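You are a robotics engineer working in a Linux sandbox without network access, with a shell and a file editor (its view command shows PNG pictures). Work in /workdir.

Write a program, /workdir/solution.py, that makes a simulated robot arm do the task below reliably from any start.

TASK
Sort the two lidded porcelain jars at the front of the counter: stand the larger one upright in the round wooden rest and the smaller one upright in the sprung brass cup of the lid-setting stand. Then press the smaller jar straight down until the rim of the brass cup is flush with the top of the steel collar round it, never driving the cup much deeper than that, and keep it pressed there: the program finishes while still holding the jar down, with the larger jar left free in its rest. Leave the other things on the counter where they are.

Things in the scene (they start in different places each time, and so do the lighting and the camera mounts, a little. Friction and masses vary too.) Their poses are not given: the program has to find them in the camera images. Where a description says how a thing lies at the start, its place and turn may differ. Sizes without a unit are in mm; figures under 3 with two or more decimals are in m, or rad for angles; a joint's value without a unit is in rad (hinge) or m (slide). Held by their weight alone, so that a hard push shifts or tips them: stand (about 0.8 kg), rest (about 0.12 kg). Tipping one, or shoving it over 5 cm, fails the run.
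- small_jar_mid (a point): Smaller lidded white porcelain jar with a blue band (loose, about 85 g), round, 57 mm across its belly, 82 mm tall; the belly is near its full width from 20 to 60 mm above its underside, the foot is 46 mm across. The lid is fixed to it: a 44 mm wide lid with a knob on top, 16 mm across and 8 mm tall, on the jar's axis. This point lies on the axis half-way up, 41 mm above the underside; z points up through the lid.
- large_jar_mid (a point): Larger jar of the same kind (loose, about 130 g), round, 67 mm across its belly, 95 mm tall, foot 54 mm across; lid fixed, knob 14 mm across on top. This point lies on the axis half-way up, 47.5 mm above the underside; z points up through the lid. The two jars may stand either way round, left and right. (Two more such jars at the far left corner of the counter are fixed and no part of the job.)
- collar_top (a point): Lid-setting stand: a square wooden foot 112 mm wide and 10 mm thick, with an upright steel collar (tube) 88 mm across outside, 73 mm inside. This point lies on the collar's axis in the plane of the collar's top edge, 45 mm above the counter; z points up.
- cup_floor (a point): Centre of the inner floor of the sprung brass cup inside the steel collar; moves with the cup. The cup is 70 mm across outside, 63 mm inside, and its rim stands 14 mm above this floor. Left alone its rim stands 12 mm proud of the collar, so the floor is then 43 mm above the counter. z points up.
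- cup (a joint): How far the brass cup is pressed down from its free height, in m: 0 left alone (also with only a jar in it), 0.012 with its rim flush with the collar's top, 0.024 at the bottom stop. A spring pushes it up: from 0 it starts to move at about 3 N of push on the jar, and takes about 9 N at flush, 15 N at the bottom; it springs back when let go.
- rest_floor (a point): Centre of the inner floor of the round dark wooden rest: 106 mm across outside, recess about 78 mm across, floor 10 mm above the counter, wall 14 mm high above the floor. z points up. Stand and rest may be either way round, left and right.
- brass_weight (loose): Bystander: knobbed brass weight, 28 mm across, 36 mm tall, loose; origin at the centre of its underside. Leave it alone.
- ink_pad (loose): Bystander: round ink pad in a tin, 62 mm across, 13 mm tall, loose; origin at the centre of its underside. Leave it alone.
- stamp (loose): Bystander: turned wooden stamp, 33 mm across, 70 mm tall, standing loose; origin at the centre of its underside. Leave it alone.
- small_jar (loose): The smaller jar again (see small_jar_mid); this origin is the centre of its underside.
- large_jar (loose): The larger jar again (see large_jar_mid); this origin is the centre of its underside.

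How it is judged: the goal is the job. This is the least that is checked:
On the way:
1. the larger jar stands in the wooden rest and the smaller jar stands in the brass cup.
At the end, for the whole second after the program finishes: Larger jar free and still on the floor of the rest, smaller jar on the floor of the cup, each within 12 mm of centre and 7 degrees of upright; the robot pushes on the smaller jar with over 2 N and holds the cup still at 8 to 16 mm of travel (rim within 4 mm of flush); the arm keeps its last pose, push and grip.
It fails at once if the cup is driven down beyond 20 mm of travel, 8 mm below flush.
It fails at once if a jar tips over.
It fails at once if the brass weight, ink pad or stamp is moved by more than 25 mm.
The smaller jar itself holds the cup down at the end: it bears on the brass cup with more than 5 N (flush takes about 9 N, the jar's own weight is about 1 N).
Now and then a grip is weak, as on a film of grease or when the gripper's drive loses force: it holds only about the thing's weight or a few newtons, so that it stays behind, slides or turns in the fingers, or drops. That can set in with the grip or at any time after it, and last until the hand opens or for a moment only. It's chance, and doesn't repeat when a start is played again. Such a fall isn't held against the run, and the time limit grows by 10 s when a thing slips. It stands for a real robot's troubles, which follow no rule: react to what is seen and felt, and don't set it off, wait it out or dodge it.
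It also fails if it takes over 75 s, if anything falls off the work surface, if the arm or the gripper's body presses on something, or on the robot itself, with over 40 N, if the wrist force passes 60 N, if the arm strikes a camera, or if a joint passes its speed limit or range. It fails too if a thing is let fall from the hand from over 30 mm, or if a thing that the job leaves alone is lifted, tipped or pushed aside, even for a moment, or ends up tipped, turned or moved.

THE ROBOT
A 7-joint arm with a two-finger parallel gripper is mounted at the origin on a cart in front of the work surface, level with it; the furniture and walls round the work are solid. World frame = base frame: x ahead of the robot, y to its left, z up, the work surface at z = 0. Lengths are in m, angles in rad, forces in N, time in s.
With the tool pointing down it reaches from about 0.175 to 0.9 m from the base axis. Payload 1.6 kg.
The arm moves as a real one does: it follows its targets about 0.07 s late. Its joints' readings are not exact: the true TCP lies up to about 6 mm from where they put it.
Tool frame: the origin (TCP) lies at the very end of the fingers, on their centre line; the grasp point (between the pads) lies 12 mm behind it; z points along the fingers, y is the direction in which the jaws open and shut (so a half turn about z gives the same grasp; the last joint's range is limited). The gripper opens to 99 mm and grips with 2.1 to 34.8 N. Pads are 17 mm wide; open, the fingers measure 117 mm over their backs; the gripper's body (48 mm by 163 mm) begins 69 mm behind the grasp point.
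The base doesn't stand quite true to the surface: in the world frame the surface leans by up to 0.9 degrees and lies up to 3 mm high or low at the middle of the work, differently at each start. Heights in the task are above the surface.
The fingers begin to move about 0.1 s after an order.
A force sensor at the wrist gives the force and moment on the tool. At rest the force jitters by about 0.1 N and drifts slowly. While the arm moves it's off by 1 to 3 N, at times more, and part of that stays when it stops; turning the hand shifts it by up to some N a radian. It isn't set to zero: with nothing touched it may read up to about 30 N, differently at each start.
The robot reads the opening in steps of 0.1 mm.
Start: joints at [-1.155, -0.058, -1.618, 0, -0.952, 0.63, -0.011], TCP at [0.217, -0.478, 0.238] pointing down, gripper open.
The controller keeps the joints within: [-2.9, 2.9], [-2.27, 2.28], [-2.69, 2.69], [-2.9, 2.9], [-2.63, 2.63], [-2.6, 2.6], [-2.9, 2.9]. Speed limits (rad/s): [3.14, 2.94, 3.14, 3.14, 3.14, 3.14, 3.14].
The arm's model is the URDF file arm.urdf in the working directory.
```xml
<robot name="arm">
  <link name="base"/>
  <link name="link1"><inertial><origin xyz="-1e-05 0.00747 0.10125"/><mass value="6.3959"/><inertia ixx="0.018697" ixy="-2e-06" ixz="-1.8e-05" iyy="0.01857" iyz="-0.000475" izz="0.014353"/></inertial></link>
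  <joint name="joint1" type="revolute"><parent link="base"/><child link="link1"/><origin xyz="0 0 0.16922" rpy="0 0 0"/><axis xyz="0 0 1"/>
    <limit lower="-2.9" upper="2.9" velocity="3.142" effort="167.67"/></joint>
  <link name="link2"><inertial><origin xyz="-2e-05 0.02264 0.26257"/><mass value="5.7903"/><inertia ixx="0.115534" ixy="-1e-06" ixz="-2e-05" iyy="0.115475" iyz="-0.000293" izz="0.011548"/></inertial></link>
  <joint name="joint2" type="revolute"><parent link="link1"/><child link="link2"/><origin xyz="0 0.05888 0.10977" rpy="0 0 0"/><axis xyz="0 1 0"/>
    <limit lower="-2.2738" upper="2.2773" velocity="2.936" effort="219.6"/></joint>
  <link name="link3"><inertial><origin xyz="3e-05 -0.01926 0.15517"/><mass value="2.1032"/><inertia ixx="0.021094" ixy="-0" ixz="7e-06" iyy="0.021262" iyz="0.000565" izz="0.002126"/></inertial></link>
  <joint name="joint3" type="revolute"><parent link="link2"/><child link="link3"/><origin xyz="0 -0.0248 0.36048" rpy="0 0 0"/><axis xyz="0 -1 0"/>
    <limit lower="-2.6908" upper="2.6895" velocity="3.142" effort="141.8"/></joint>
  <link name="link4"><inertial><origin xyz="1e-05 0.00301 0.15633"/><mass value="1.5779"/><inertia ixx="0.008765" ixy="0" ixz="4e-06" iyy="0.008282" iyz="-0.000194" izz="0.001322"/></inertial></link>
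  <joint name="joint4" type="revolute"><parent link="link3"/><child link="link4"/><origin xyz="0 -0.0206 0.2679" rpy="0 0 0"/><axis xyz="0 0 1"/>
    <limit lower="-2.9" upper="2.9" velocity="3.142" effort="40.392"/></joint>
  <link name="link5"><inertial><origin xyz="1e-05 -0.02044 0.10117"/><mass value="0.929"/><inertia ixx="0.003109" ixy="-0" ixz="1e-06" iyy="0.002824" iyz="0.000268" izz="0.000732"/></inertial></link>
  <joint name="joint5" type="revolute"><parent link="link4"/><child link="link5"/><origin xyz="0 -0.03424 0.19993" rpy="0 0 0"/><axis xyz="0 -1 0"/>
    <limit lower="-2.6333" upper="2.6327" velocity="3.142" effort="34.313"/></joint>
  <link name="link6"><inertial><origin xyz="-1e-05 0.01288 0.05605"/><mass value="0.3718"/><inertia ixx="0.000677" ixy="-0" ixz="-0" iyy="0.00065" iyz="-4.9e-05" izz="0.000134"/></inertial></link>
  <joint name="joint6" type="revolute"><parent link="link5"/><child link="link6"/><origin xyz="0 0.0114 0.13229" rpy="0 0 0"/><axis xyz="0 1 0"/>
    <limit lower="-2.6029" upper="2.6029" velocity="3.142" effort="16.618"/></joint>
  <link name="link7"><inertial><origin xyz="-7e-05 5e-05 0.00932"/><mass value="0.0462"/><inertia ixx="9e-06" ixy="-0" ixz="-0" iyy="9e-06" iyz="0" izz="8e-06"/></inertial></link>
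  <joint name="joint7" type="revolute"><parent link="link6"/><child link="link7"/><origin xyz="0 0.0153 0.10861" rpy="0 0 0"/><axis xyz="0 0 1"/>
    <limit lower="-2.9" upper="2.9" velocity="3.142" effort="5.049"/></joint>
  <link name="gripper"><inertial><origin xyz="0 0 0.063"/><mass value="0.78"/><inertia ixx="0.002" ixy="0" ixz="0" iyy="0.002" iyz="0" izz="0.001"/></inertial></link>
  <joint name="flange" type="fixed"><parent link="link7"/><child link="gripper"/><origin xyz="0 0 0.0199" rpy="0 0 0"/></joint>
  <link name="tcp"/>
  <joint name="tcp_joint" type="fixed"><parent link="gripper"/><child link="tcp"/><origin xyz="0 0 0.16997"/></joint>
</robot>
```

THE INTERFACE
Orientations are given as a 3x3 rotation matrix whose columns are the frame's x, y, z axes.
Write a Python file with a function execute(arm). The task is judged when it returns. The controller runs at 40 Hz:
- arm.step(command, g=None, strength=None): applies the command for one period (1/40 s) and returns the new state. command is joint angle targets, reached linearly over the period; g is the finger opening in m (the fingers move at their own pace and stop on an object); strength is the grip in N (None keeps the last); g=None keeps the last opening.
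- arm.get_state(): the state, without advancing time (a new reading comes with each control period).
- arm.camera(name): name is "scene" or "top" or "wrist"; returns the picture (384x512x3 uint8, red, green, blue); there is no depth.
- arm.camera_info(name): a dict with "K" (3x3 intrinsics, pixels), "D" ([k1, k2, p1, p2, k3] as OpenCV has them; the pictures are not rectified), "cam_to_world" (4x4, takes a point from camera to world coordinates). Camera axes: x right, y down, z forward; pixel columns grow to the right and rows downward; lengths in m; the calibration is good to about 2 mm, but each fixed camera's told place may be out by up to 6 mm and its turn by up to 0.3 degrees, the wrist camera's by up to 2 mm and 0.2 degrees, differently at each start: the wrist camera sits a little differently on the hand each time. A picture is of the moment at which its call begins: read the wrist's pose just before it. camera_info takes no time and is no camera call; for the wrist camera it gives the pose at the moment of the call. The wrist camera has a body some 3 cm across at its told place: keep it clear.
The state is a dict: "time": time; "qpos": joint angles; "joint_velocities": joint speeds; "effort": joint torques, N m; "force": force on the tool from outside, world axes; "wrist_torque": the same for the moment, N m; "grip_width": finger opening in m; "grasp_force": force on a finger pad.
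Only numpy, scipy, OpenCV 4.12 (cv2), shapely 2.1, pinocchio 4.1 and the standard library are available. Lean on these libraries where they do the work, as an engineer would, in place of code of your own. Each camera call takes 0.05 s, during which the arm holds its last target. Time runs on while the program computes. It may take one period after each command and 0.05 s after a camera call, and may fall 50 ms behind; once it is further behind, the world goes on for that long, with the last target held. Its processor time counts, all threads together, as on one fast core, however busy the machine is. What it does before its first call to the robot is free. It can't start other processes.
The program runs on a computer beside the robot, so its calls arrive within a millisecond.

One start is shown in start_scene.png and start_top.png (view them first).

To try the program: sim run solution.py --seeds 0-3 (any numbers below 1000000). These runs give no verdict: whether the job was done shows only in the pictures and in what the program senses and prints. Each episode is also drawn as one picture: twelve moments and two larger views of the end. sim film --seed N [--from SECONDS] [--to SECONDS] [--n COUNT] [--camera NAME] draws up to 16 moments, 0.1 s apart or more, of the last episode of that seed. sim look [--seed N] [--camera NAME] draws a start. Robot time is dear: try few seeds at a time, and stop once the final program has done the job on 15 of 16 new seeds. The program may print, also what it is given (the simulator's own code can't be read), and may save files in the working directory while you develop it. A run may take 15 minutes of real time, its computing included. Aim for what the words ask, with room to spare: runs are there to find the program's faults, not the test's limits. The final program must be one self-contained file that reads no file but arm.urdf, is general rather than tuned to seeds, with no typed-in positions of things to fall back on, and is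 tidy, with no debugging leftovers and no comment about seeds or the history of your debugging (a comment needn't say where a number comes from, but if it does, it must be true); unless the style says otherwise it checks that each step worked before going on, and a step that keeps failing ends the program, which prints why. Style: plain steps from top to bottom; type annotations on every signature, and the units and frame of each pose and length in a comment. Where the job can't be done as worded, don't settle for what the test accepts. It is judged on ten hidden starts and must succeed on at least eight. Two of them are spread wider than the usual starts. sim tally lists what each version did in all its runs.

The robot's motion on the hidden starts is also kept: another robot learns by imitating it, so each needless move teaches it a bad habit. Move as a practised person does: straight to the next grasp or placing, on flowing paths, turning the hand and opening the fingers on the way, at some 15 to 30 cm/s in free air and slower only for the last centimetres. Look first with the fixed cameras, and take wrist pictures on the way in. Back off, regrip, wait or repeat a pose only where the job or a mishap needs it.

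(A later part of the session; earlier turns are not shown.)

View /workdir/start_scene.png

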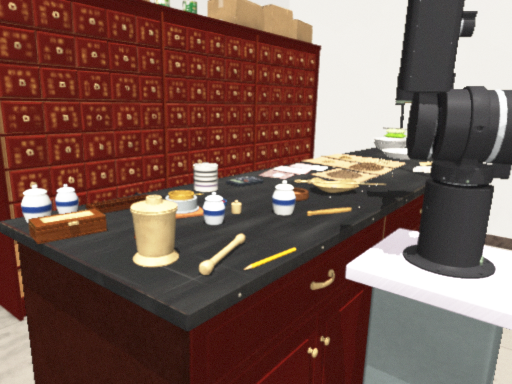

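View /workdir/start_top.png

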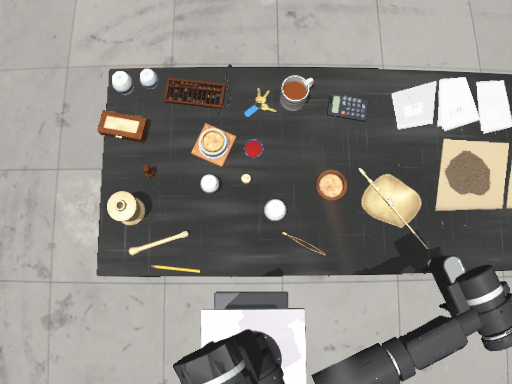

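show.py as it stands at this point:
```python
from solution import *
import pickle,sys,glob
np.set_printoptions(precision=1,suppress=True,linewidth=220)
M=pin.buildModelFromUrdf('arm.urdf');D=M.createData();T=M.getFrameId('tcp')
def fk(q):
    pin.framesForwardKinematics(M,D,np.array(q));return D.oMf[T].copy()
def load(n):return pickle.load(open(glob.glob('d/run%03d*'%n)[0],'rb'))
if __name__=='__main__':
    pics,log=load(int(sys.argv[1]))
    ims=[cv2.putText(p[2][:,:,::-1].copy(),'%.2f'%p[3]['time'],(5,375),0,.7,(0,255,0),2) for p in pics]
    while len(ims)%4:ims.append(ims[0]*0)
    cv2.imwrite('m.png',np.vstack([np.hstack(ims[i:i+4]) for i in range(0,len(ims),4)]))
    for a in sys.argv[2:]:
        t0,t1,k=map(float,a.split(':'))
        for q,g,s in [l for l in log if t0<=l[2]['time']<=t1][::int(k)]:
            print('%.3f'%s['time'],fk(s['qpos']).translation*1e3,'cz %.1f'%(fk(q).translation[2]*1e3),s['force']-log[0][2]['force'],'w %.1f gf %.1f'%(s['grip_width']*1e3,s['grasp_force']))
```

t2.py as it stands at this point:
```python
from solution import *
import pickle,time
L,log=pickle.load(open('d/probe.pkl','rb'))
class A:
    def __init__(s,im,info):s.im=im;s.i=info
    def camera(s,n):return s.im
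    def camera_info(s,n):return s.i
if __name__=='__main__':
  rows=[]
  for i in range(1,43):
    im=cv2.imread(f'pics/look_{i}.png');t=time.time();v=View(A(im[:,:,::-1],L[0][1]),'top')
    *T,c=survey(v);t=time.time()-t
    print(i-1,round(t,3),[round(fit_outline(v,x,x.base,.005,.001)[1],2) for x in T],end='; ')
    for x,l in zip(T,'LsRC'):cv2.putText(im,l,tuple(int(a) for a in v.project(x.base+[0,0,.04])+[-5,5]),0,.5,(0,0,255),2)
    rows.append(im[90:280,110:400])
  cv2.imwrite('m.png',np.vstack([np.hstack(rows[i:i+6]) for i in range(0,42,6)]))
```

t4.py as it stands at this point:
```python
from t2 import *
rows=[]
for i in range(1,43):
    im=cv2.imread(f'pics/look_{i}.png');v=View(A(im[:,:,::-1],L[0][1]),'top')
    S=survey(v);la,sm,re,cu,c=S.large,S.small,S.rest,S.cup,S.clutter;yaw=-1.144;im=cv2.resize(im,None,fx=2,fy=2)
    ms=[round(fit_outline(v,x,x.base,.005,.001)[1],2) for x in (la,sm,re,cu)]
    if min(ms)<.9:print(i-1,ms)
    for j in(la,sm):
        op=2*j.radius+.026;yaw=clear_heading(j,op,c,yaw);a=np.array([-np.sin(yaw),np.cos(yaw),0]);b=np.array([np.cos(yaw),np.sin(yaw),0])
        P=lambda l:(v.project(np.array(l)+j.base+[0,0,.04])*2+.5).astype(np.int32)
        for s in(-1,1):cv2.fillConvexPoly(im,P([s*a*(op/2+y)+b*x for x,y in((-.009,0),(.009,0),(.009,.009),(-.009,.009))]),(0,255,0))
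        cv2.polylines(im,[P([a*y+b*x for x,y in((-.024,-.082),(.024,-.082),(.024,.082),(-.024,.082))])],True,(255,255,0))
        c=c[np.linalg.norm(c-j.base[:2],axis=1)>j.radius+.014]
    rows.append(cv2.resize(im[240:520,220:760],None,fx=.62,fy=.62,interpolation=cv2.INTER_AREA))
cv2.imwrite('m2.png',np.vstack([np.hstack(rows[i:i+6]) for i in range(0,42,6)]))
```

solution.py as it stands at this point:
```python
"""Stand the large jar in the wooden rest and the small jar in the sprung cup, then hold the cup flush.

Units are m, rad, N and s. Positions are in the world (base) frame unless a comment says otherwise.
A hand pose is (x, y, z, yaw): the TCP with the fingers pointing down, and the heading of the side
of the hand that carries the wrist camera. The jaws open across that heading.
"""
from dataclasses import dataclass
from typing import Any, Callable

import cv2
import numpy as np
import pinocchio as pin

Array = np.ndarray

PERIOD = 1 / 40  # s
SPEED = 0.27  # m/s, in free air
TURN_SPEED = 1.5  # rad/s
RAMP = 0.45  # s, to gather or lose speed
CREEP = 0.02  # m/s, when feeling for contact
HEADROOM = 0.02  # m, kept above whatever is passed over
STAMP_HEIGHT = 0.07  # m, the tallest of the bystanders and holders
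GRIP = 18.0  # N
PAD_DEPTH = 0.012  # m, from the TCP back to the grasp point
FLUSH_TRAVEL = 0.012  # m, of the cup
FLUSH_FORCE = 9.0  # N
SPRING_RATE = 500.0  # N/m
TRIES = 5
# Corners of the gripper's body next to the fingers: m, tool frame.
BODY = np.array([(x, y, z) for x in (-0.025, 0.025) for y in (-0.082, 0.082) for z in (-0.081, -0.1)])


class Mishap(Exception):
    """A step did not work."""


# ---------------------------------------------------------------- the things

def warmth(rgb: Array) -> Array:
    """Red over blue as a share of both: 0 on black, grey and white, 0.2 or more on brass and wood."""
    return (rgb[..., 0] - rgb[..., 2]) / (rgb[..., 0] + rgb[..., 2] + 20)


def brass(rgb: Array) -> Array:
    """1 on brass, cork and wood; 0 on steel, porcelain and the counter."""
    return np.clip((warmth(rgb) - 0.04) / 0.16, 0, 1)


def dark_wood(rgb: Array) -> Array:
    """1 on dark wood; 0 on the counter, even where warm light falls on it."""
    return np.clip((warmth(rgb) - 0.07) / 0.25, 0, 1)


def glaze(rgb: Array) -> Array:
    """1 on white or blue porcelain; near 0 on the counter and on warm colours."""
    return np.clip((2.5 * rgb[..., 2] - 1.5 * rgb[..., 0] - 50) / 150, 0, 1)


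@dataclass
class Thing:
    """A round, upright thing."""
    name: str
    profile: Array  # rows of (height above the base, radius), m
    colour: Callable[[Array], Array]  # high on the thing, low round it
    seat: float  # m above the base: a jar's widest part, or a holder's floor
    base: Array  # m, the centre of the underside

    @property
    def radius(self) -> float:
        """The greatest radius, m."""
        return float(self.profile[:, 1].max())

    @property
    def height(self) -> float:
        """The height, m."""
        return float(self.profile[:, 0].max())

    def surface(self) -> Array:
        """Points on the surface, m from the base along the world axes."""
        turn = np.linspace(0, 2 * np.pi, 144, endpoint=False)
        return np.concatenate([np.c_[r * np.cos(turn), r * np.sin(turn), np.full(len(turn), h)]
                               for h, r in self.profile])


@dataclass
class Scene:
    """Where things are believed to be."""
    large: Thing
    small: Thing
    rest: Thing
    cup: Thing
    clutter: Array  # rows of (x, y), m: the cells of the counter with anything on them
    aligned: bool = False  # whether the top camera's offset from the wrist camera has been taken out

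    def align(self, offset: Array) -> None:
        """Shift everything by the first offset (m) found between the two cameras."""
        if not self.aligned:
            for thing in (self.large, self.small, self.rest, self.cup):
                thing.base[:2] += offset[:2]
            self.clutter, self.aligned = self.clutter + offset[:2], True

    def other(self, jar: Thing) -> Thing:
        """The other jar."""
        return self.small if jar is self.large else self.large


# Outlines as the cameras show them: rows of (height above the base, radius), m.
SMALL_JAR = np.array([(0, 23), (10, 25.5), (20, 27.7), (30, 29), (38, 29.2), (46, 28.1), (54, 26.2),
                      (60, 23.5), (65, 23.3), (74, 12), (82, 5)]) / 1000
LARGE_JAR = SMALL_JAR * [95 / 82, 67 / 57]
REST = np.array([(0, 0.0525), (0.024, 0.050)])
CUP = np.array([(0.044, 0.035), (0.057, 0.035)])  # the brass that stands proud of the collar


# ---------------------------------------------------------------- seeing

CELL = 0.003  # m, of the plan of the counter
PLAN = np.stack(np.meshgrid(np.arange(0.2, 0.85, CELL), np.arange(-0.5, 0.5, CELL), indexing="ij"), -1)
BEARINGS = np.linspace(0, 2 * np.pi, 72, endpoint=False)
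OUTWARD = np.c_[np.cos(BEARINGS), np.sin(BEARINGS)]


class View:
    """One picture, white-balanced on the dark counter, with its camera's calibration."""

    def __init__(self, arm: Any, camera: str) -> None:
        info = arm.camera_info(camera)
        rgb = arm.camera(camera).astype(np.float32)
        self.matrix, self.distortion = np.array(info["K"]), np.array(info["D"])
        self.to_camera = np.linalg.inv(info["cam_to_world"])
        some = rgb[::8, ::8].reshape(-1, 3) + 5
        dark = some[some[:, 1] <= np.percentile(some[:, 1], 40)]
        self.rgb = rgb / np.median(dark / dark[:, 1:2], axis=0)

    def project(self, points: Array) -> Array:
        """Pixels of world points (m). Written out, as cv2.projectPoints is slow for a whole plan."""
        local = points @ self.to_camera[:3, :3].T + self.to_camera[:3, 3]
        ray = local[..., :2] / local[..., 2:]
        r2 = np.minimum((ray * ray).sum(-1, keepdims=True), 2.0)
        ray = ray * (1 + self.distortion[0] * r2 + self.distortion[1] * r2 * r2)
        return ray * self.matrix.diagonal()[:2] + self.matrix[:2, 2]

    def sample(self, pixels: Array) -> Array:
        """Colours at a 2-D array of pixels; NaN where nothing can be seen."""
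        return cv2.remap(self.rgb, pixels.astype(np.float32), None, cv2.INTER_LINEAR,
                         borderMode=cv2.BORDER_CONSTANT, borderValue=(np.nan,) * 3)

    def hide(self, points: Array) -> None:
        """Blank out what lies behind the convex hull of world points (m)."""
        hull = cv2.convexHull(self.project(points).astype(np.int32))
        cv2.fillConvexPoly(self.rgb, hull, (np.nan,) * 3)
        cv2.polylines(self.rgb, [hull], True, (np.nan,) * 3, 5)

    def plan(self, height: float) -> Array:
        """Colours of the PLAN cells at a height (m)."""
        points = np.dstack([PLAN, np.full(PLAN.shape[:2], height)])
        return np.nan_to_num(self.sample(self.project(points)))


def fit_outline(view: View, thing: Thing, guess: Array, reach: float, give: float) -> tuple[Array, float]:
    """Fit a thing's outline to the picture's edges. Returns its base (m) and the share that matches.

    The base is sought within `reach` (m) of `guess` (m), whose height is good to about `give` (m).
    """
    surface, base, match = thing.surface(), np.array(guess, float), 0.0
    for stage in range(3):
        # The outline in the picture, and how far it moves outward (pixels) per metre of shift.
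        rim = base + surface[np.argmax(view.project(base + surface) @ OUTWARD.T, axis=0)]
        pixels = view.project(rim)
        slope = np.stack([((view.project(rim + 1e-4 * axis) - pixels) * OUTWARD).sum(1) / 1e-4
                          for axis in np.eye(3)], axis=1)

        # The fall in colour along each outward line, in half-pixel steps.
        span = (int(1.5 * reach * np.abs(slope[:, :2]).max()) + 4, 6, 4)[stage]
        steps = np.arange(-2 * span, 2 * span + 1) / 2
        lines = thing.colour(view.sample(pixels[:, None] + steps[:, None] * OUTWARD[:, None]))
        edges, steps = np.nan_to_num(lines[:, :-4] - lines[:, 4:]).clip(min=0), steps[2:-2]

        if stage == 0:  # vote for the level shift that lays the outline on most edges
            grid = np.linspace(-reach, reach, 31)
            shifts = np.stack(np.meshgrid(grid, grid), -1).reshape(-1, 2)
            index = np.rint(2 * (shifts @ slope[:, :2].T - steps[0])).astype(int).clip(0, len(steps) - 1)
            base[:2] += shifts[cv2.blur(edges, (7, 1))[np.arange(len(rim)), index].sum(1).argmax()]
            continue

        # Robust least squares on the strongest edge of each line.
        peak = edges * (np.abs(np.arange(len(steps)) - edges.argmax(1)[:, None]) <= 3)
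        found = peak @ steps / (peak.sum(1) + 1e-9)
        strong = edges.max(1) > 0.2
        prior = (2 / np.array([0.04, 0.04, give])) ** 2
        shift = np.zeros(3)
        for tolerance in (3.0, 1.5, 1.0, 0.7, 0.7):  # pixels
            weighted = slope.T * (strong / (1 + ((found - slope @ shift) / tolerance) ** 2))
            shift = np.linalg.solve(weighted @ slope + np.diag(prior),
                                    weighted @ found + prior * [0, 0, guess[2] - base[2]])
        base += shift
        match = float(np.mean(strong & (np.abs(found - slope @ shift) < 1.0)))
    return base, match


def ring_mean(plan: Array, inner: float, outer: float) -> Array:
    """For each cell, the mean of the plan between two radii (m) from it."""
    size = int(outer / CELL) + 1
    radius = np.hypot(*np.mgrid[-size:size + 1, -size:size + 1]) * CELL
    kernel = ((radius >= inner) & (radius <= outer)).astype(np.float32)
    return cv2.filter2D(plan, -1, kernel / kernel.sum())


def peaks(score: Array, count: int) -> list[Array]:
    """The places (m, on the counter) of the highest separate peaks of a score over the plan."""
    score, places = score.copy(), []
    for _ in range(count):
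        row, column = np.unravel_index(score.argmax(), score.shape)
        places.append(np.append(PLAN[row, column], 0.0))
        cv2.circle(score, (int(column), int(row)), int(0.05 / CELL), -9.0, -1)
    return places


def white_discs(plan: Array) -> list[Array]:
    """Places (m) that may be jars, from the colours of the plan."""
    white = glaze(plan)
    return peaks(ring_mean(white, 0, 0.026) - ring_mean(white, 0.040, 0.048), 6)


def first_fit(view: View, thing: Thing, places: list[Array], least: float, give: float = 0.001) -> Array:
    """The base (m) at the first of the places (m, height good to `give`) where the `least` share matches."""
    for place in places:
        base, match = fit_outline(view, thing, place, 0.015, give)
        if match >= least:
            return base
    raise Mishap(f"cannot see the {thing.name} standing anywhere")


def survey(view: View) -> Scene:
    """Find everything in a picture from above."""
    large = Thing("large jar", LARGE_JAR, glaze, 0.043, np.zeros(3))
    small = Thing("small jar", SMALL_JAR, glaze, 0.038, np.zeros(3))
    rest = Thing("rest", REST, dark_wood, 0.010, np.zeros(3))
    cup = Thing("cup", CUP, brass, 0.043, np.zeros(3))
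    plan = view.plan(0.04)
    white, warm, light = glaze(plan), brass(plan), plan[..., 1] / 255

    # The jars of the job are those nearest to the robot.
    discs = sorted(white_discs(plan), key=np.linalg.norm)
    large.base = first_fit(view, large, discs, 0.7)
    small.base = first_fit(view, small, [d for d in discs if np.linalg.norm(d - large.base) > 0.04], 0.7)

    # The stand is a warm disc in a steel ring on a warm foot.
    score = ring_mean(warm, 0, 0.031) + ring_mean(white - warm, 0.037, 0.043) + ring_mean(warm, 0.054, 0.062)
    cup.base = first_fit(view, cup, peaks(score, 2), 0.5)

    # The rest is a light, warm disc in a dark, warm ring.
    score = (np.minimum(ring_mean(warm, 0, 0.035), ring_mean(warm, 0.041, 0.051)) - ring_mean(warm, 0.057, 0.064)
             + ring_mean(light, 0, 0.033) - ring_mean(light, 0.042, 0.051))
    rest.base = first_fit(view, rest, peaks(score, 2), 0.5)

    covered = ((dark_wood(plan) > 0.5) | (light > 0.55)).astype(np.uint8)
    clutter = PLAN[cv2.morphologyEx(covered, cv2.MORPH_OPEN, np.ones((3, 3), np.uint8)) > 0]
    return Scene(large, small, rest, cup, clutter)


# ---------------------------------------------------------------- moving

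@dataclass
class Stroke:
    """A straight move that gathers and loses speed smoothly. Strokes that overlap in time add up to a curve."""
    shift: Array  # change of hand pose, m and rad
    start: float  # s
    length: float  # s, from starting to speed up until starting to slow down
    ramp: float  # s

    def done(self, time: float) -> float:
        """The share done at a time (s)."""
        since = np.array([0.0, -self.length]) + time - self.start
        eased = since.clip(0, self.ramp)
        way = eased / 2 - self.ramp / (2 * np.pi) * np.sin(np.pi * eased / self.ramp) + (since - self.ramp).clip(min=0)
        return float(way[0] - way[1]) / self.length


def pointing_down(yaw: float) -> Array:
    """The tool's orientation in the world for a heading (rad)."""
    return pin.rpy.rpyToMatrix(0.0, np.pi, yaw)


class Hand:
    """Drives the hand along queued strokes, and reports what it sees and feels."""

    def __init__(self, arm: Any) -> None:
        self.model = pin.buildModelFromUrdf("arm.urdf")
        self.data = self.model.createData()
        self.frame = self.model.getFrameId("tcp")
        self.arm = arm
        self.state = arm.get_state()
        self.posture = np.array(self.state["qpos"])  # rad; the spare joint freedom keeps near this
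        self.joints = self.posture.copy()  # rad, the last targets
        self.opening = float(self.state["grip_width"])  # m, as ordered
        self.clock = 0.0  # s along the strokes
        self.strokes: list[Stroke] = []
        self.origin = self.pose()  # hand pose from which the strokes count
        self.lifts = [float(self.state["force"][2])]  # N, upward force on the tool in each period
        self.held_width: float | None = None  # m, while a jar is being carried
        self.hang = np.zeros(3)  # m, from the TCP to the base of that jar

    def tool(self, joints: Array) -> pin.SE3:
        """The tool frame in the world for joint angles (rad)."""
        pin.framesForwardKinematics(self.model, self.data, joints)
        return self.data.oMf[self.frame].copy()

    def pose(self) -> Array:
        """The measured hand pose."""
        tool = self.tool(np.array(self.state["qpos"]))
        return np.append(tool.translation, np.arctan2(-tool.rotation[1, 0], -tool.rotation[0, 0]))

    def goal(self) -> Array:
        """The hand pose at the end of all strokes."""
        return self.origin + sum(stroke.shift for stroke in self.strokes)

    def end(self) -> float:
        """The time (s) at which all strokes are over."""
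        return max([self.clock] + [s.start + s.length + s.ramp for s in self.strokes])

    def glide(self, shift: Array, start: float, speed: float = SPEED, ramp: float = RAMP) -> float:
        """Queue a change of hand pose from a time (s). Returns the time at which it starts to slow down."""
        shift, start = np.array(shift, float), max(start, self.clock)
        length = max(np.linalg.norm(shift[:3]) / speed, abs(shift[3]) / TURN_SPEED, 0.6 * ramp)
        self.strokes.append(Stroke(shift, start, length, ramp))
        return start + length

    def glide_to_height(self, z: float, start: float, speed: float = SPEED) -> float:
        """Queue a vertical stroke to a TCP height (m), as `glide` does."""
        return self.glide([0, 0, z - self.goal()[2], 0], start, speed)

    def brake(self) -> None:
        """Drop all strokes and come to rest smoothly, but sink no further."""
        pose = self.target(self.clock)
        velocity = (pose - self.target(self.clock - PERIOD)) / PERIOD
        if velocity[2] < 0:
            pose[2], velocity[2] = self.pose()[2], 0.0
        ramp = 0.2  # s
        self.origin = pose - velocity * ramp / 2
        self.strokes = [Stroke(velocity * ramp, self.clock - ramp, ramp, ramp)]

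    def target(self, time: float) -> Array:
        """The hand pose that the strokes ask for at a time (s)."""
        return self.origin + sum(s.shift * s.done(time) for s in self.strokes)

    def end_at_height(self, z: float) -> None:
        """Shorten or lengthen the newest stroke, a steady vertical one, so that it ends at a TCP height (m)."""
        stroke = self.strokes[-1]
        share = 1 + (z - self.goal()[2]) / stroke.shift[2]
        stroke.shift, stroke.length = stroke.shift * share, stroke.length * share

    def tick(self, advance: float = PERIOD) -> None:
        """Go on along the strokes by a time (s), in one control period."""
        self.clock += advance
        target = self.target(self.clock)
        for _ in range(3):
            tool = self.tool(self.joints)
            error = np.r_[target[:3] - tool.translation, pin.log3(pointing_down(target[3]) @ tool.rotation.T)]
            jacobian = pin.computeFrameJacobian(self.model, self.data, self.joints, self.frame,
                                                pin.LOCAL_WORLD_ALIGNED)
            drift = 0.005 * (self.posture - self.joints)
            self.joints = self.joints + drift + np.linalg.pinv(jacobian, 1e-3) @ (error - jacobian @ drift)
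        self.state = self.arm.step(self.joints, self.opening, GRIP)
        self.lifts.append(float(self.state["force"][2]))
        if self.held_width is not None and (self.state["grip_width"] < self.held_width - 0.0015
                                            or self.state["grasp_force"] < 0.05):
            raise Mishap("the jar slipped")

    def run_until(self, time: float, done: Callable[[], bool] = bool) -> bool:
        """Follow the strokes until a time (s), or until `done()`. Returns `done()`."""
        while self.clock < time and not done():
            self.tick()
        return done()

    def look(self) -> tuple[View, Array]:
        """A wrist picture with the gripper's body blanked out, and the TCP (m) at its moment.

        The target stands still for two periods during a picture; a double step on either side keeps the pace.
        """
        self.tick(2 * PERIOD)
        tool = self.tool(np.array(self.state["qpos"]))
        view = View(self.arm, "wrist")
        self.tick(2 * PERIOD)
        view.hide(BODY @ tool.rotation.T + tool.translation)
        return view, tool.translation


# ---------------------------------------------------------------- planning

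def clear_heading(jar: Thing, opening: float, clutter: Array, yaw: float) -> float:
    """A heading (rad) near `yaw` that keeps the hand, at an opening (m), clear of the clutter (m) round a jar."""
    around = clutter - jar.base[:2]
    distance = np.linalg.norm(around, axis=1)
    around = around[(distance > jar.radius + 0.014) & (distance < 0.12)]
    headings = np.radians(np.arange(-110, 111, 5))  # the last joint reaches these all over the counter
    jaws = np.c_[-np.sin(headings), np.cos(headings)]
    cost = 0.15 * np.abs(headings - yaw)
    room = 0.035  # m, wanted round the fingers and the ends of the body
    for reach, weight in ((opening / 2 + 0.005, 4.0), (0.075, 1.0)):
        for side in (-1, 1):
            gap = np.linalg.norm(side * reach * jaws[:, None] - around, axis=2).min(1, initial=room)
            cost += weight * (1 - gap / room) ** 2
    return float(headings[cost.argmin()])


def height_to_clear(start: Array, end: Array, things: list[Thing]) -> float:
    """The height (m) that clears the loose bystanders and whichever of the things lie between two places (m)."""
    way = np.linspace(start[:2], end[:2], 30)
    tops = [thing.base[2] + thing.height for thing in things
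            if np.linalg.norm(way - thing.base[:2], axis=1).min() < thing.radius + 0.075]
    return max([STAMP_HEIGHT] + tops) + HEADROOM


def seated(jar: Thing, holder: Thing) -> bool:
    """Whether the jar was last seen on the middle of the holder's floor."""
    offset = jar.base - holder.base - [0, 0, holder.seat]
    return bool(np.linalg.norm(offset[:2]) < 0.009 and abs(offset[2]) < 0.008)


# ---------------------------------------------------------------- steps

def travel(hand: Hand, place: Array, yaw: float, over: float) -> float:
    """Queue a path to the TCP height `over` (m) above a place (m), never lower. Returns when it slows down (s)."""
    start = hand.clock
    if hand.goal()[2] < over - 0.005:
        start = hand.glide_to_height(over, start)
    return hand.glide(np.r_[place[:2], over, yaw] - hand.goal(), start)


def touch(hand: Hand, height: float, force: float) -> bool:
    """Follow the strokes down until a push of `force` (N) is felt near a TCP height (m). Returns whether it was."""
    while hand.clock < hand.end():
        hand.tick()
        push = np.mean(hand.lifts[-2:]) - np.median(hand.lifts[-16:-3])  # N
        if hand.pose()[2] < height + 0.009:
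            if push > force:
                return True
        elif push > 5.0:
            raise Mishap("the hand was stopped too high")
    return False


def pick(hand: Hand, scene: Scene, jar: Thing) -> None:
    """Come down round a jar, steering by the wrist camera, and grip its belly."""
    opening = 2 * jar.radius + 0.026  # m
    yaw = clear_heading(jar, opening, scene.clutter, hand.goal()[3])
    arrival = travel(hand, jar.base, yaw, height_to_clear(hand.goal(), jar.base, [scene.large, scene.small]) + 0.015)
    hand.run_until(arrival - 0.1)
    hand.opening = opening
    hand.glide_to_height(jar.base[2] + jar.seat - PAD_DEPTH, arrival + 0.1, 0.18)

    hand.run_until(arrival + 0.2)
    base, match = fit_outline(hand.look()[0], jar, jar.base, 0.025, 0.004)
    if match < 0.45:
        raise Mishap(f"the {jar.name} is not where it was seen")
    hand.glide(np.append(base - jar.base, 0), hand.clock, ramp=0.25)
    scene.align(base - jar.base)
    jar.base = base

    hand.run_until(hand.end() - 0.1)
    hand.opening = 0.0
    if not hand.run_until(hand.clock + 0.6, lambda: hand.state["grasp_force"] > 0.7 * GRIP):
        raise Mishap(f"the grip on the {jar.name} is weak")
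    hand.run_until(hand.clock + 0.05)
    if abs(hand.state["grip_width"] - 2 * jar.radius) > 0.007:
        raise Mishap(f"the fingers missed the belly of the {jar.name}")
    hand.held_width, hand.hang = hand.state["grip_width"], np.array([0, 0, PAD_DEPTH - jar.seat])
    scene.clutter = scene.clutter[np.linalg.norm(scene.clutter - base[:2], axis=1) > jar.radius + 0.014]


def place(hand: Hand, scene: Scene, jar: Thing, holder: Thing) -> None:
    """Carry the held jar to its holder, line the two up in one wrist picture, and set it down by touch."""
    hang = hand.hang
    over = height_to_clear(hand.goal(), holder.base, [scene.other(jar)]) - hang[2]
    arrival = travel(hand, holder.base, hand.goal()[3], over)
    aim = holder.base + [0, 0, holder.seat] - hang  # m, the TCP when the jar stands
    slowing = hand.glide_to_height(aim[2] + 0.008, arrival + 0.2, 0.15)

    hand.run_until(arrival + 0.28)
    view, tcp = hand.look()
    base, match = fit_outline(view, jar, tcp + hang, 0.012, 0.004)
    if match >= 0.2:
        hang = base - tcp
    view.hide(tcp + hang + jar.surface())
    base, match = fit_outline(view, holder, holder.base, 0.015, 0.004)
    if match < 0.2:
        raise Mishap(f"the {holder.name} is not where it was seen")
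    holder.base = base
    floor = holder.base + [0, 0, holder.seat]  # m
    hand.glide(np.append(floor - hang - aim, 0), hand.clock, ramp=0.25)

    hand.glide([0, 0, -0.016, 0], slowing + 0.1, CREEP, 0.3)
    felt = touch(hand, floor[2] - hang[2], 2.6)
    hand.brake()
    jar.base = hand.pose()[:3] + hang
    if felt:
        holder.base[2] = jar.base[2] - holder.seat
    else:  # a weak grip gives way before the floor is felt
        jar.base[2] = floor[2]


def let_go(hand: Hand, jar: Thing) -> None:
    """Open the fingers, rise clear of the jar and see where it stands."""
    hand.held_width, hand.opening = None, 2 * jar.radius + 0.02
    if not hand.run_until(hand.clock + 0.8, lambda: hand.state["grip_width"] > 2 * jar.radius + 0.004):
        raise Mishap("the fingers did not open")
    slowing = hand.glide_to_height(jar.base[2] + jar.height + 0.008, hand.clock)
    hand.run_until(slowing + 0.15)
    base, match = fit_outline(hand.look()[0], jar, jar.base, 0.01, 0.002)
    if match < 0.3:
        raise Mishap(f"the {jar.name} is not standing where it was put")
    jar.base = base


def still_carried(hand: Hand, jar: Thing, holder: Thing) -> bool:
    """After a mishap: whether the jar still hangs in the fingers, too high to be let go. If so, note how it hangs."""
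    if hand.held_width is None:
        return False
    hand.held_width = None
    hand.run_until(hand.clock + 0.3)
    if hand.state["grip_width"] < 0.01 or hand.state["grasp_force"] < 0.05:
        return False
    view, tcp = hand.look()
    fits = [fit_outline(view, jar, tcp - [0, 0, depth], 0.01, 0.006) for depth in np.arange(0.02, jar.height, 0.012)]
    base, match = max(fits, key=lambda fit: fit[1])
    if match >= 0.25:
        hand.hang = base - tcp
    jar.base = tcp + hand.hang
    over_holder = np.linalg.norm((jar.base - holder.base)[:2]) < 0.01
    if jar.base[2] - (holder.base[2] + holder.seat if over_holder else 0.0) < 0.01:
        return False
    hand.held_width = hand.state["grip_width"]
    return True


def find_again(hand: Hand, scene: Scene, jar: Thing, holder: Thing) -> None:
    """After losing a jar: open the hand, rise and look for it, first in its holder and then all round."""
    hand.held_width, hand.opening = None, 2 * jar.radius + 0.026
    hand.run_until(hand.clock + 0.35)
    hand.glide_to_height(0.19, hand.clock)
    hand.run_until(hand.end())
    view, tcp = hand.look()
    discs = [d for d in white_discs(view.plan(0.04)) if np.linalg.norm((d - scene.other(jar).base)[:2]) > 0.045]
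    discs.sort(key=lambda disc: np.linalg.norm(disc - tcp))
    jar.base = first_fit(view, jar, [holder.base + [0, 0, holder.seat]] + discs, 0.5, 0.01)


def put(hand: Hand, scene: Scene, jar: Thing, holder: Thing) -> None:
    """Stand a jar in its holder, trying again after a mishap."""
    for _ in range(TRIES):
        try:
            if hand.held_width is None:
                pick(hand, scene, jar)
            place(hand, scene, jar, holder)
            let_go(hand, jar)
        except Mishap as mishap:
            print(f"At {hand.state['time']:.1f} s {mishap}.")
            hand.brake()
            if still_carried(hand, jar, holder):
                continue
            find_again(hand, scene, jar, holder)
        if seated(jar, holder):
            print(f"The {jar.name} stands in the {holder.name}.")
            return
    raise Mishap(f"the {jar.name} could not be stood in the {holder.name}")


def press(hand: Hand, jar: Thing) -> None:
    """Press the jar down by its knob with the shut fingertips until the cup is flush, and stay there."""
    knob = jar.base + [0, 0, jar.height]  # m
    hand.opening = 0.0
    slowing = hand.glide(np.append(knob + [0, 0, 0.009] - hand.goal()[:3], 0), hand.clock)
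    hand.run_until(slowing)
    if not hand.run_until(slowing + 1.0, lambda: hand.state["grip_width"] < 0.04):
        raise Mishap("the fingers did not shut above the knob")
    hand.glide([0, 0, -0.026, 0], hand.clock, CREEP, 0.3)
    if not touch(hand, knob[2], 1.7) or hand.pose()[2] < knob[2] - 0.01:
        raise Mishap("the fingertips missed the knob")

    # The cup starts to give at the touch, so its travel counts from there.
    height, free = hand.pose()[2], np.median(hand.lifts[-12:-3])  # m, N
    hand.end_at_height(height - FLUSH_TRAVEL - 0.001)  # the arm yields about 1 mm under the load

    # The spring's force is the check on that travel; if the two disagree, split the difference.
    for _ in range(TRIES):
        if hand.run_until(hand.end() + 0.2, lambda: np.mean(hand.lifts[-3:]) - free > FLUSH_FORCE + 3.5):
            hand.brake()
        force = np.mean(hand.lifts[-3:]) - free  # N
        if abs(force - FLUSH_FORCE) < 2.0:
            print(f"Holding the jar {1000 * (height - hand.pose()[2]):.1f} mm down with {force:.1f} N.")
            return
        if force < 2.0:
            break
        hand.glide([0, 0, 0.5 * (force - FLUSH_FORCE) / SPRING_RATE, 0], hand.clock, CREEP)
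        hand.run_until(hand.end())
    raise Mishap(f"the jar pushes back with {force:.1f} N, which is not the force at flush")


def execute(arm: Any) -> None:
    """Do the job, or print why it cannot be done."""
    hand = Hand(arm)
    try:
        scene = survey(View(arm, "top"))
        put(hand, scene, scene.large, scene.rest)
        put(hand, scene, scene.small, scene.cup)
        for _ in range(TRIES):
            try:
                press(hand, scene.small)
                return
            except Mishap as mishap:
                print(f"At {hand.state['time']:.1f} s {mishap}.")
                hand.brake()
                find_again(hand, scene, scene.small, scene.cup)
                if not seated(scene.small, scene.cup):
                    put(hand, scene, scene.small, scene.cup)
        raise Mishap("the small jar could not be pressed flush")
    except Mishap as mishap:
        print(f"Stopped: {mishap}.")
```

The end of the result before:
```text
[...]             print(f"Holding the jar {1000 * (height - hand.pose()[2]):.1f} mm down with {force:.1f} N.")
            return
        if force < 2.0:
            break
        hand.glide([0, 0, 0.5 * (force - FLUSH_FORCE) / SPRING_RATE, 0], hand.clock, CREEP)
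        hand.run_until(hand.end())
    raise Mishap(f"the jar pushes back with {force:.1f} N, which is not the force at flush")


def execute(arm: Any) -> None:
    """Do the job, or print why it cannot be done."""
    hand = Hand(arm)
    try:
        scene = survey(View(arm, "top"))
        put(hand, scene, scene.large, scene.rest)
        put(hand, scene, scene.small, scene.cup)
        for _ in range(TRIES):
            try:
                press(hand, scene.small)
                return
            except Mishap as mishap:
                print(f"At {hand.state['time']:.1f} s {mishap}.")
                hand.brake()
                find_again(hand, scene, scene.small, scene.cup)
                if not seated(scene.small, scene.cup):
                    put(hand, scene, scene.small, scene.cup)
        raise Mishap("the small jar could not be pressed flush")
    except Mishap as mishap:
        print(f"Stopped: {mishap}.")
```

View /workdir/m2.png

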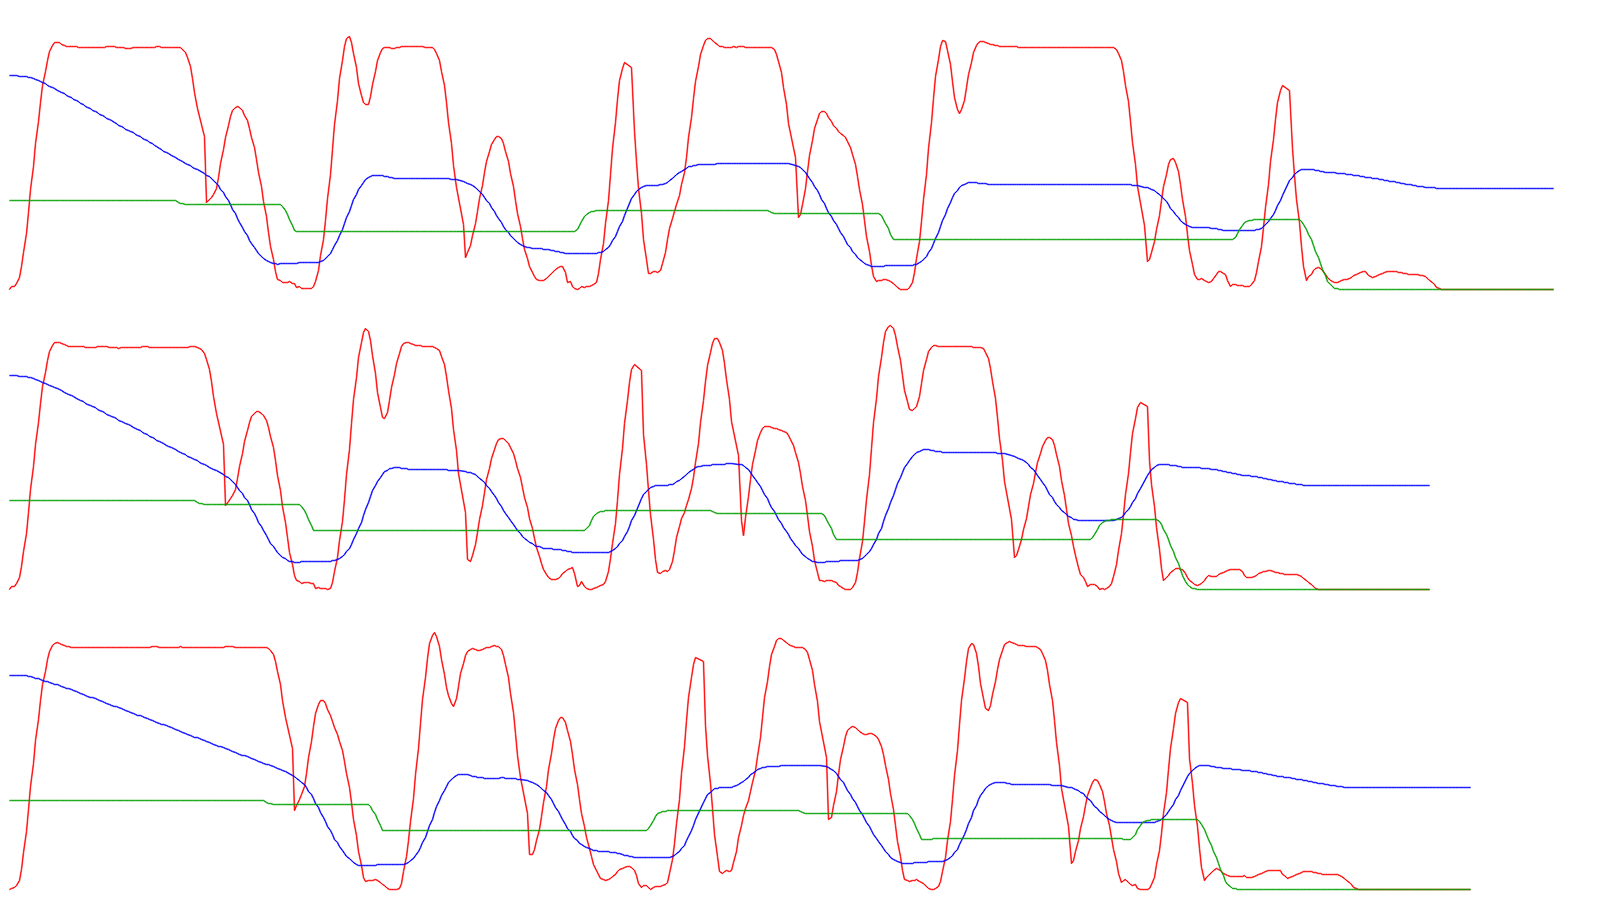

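```bash
cd /workdir; python3 - <<'E'
s=open('solution.py').read()
def rep(a,b):
    global s
    assert s.count(a)==1,a
    s=s.replace(a,b)
rep('''    # The jars of the job are those nearest to the robot.
    discs = sorted(white_discs(plan), key=np.linalg.norm)
    large.base = first_fit(view, large, discs, 0.7)
    small.base = first_fit(view, small, [d for d in discs if np.linalg.norm(d - large.base) > 0.04], 0.7)
''','''    # The jars of the job are the two nearest to the robot, whichever way round their sizes match better.
    jars = []
    for disc in sorted(white_discs(plan), key=np.linalg.norm):
        (large_base, as_large), (small_base, as_small) = (fit_outline(view, j, disc, 0.01, 0.001) for j in (large, small))
        if max(as_large, as_small) > 0.55:
            jars.append((as_large - as_small, large_base, small_base))
    if len(jars) < 2:
        raise Mishap("cannot see both jars")
    smaller, larger = sorted(jars[:2], key=lambda jar: jar[0])
    large.base, small.base = larger[1], smaller[2]
''')
rep('''        (large_base, as_large), (small_base, as_small) = (fit_outline(view, j, disc, 0.01, 0.001) for j in (large, small))
''','''        large_base, as_large = fit_outline(view, large, disc, 0.01, 0.001)
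        small_base, as_small = fit_outline(view, small, disc, 0.01, 0.001)
''')
rep("STAMP_HEIGHT =","OVER_JAR = 0.035  # m, of the open fingertips above the jars, which leaves time to steer on the way down\nOVER_KNOB = 0.009  # m, of the fingertips above the knob while they shut\nSTAMP_HEIGHT =")
rep("kept above whatever is passed over","of a carried jar above whatever it passes over")
rep('"""The height (m) that clears the loose bystanders and whichever of the things lie between two places (m)."""','"""The top (m) of the tallest bystander and of whichever of the things lie between two places (m)."""')
rep("return max([STAMP_HEIGHT] + tops) + HEADROOM","return max([STAMP_HEIGHT] + tops)")
rep("    arrival = travel(hand, jar.base, yaw, height_to_clear(hand.goal(), jar.base, [scene.large, scene.small]) + 0.015)\n","    over = height_to_clear(hand.goal(), jar.base, [scene.large, scene.small]) + OVER_JAR  # m\n    arrival = travel(hand, jar.base, yaw, over)  # s\n")
rep("arrival + 0.1, 0.18)","arrival + 0.05, 0.18)")
rep("[scene.other(jar)]) - hang[2]\n    arrival = travel(hand, holder.base, hand.goal()[3], over)","[scene.other(jar)]) + HEADROOM - hang[2]  # m\n    arrival = travel(hand, holder.base, hand.goal()[3], over)  # s")
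rep("    hang = hand.hang\n","    hang = hand.hang  # m\n")
rep("    slowing = hand.glide_to_height(aim[2] + 0.008, arrival + 0.2, 0.15)\n","    delay = np.clip(0.45 - (over - aim[2]) / 0.15, 0.0, 0.15)  # s; a short way down leaves less time to steer\n    slowing = hand.glide_to_height(aim[2] + 0.008, arrival + delay, 0.15)\n")
rep('''def let_go(hand: Hand, jar: Thing) -> None:
    """Open the fingers, rise clear of the jar and see where it stands."""''','''def let_go(hand: Hand, jar: Thing, above: float) -> None:
    """Open the fingers, start rising to a height (m) above the jar, and see on the way where it stands."""''')
rep('''    slowing = hand.glide_to_height(jar.base[2] + jar.height + 0.008, hand.clock)
    hand.run_until(slowing + 0.15)
''','''    hand.glide_to_height(jar.base[2] + jar.height + above, hand.clock)
    hand.run_until(hand.end(), lambda: hand.pose()[2] > jar.base[2] + 0.6 * jar.height)
''')
rep("let_go(hand, jar)\n","let_go(hand, jar, OVER_KNOB if holder is scene.cup else OVER_JAR)\n")
rep("knob + [0, 0, 0.009]","knob + [0, 0, OVER_KNOB]")
rep("def travel(hand: Hand, place: Array,","def travel(hand: Hand, spot: Array,");rep("above a place (m), never","above a spot (m), never");rep("np.r_[place[:2], over","np.r_[spot[:2], over")
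rep("done: Callable[[], bool] = bool)","done: Callable[[], bool] = lambda: False)")
rep("if hand.goal()[2] < over - 0.005:","if hand.goal()[2] < over - 0.008:")
rep('''def execute(''','''def hold_flush(hand: Hand, scene: Scene) -> None:
    """Press the small jar flush, trying again after a mishap."""
    for _ in range(TRIES):
        try:
            press(hand, scene.small)
            return
        except Mishap as mishap:
            print(f"At {hand.state['time']:.1f} s {mishap}.")
            hand.brake()
            find_again(hand, scene, scene.small, scene.cup)
            if not seated(scene.small, scene.cup):
                put(hand, scene, scene.small, scene.cup)
    raise Mishap("the small jar could not be pressed flush")


def execute(''')
a=s.index("        for _ in range(TRIES):\n            try:\n                press");b=s.index("    except Mishap as mishap:\n        print(f\"Stopped")
s=s[:a]+"        hold_flush(hand, scene)\n"+s[b:]
rep('''    hand.held_width, hand.opening = None, 2 * jar.radius + 0.026
''','''    hand.held_width, hand.opening = None, 2 * jar.radius + SPARE_OPENING
''')
rep("opening = 2 * jar.radius + 0.026  # m","opening = 2 * jar.radius + SPARE_OPENING  # m")
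rep("PAD_DEPTH = 0.012","SPARE_OPENING = 0.026  # m, of the fingers over a jar's width as they come down round it\nPAD_DEPTH = 0.012")
rep('''        hand.run_until(hand.end())
    raise Mishap(f"the jar pushes''','''        hand.run_until(hand.end())
    raise Mishap(f"the jar pushes''')
open('solution.py','w').write(s)
E
python3 - <<'E'
from show import *
from t2 import A,L
import time
np.set_printoptions(precision=2)
print([round(load(n)[0][0][1]['K'][0,0]) for n in range(10)])
rng=np.random.default_rng(0);bad=0;worst=0;low=1
for i in range(1,43):
    im=cv2.imread(f'pics/look_{i}.png')[:,:,::-1];t=time.time();S0=survey(View(A(im,L[0][1]),'top'));t=time.time()-t
    for g,tint in((1,[1,1,1]),(.65,[1,1,1]),(1.3,[1,1,1]),(1,[1.12,1,.85]),(1,[.88,1,1.12])):
        j=(im*g*np.array(tint)+rng.normal(0,3,im.shape)).clip(0,255).astype(np.uint8);v=View(A(j,L[0][1]),'top')
        for d in white_discs(v.plan(.04)):
            m=max(fit_outline(v,x,d,.01,.001)[1] for x in(S0.large,S0.small))
            if min(np.linalg.norm(d-x.base) for x in(S0.large,S0.small))<.02:low=min(low,m)
            elif np.linalg.norm(d)<.8:
                worst=max(worst,m)
                if m>.5:print('false',i-1,g,tint,d,m)
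        try:
            S=survey(v);e=max(np.linalg.norm(getattr(S,k).base-getattr(S0,k).base) for k in('large','small','rest','cup'))
            if e>.003:print(i-1,g,tint,e);bad+=1
        except Mishap as m:print(i-1,g,tint,m);bad+=1
print('bad',bad,worst,low,t)
E
python3 t4.py
```

View /workdir/m2.png

```text
[437, 437, 437, 437, 437, 437, 437, 437, 437, 437]
false 2 1 [1, 1, 1] [0.47 0.43 0.  ] 0.5555555555555556
false 2 1.3 [1, 1, 1] [ 0.52 -0.46  0.  ] 0.5694444444444444
false 5 1.3 [1, 1, 1] [0.55 0.23 0.  ] 0.7361111111111112
5 1.3 [1, 1, 1] 0.11045752025702368
false 6 1 [0.88, 1, 1.12] [0.49 0.4  0.  ] 0.5138888888888888
false 8 1.3 [1, 1, 1] [ 0.6  -0.24  0.  ] 0.5277777777777778
false 9 1 [1, 1, 1] [0.49 0.38 0.  ] 0.5138888888888888
false 9 1 [1.12, 1, 0.85] [0.49 0.38 0.  ] 0.5138888888888888
false 12 1.3 [1, 1, 1] [0.52 0.23 0.  ] 0.8194444444444444
12 1.3 [1, 1, 1] 0.19750688511592338
false 13 1 [1, 1, 1] [0.48 0.39 0.  ] 0.5138888888888888
false 15 0.65 [1, 1, 1] [0.79 0.01 0.  ] 0.5277777777777778
false 15 1.3 [1, 1, 1] [ 0.61 -0.27  0.  ] 0.5416666666666666
false 15 1 [0.88, 1, 1.12] [0.79 0.01 0.  ] 0.5138888888888888
false 17 1.3 [1, 1, 1] [ 0.52 -0.45  0.  ] 0.5277777777777778
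false 18 1 [1, 1, 1] [0.46 0.39 0.  ] 0.5694444444444444
false 18 1 [1.12, 1, 0.85] [0.46 0.39 0.  ] 0.5972222222222222
false 18 1 [0.88, 1, 1.12] [0.46 0.39 0.  ] 0.5555555555555556
false 19 1 [1.12, 1, 0.85] [0.46 0.4  0.  ] 0.5416666666666666
false 20 1.3 [1, 1, 1] [ 0.5  -0.34  0.  ] 0.5694444444444444
false 22 1.3 [1, 1, 1] [0.65 0.18 0.  ] 0.6944444444444444
false 23 1.3 [1, 1, 1] [ 0.49 -0.44  0.  ] 0.5277777777777778
false 24 1.3 [1, 1, 1] [0.7  0.09 0.  ] 0.6805555555555556
false 27 1.3 [1, 1, 1] [0.6  0.18 0.  ] 0.6527777777777778
false 27 1 [1.12, 1, 0.85] [0.49 0.41 0.  ] 0.5138888888888888
false 31 1 [1, 1, 1] [0.49 0.4  0.  ] 0.5416666666666666
false 31 1.3 [1, 1, 1] [0.62 0.18 0.  ] 0.7777777777777778
false 31 1 [1.12, 1, 0.85] [0.49 0.4  0.  ] 0.5555555555555556
false 31 1 [0.88, 1, 1.12] [0.48 0.4  0.  ] 0.5555555555555556
false 32 1.3 [1, 1, 1] [0.53 0.28 0.  ] 0.7777777777777778
false 32 1 [1.12, 1, 0.85] [0.78 0.03 0.  ] 0.5277777777777778
false 32 1 [0.88, 1, 1.12] [0.78 0.03 0.  ] 0.5416666666666666
false 35 1 [1.12, 1, 0.85] [0.46 0.42 0.  ] 0.5138888888888888
false 39 1.3 [1, 1, 1] [0.63 0.12 0.  ] 0.6944444444444444
bad 2 0.8194444444444444 0.6666666666666666 0.07104253768920898
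21 [0.94, 1.0, 0.83, 1.0]
41 [1.0, 1.0, 0.89, 1.0]
```

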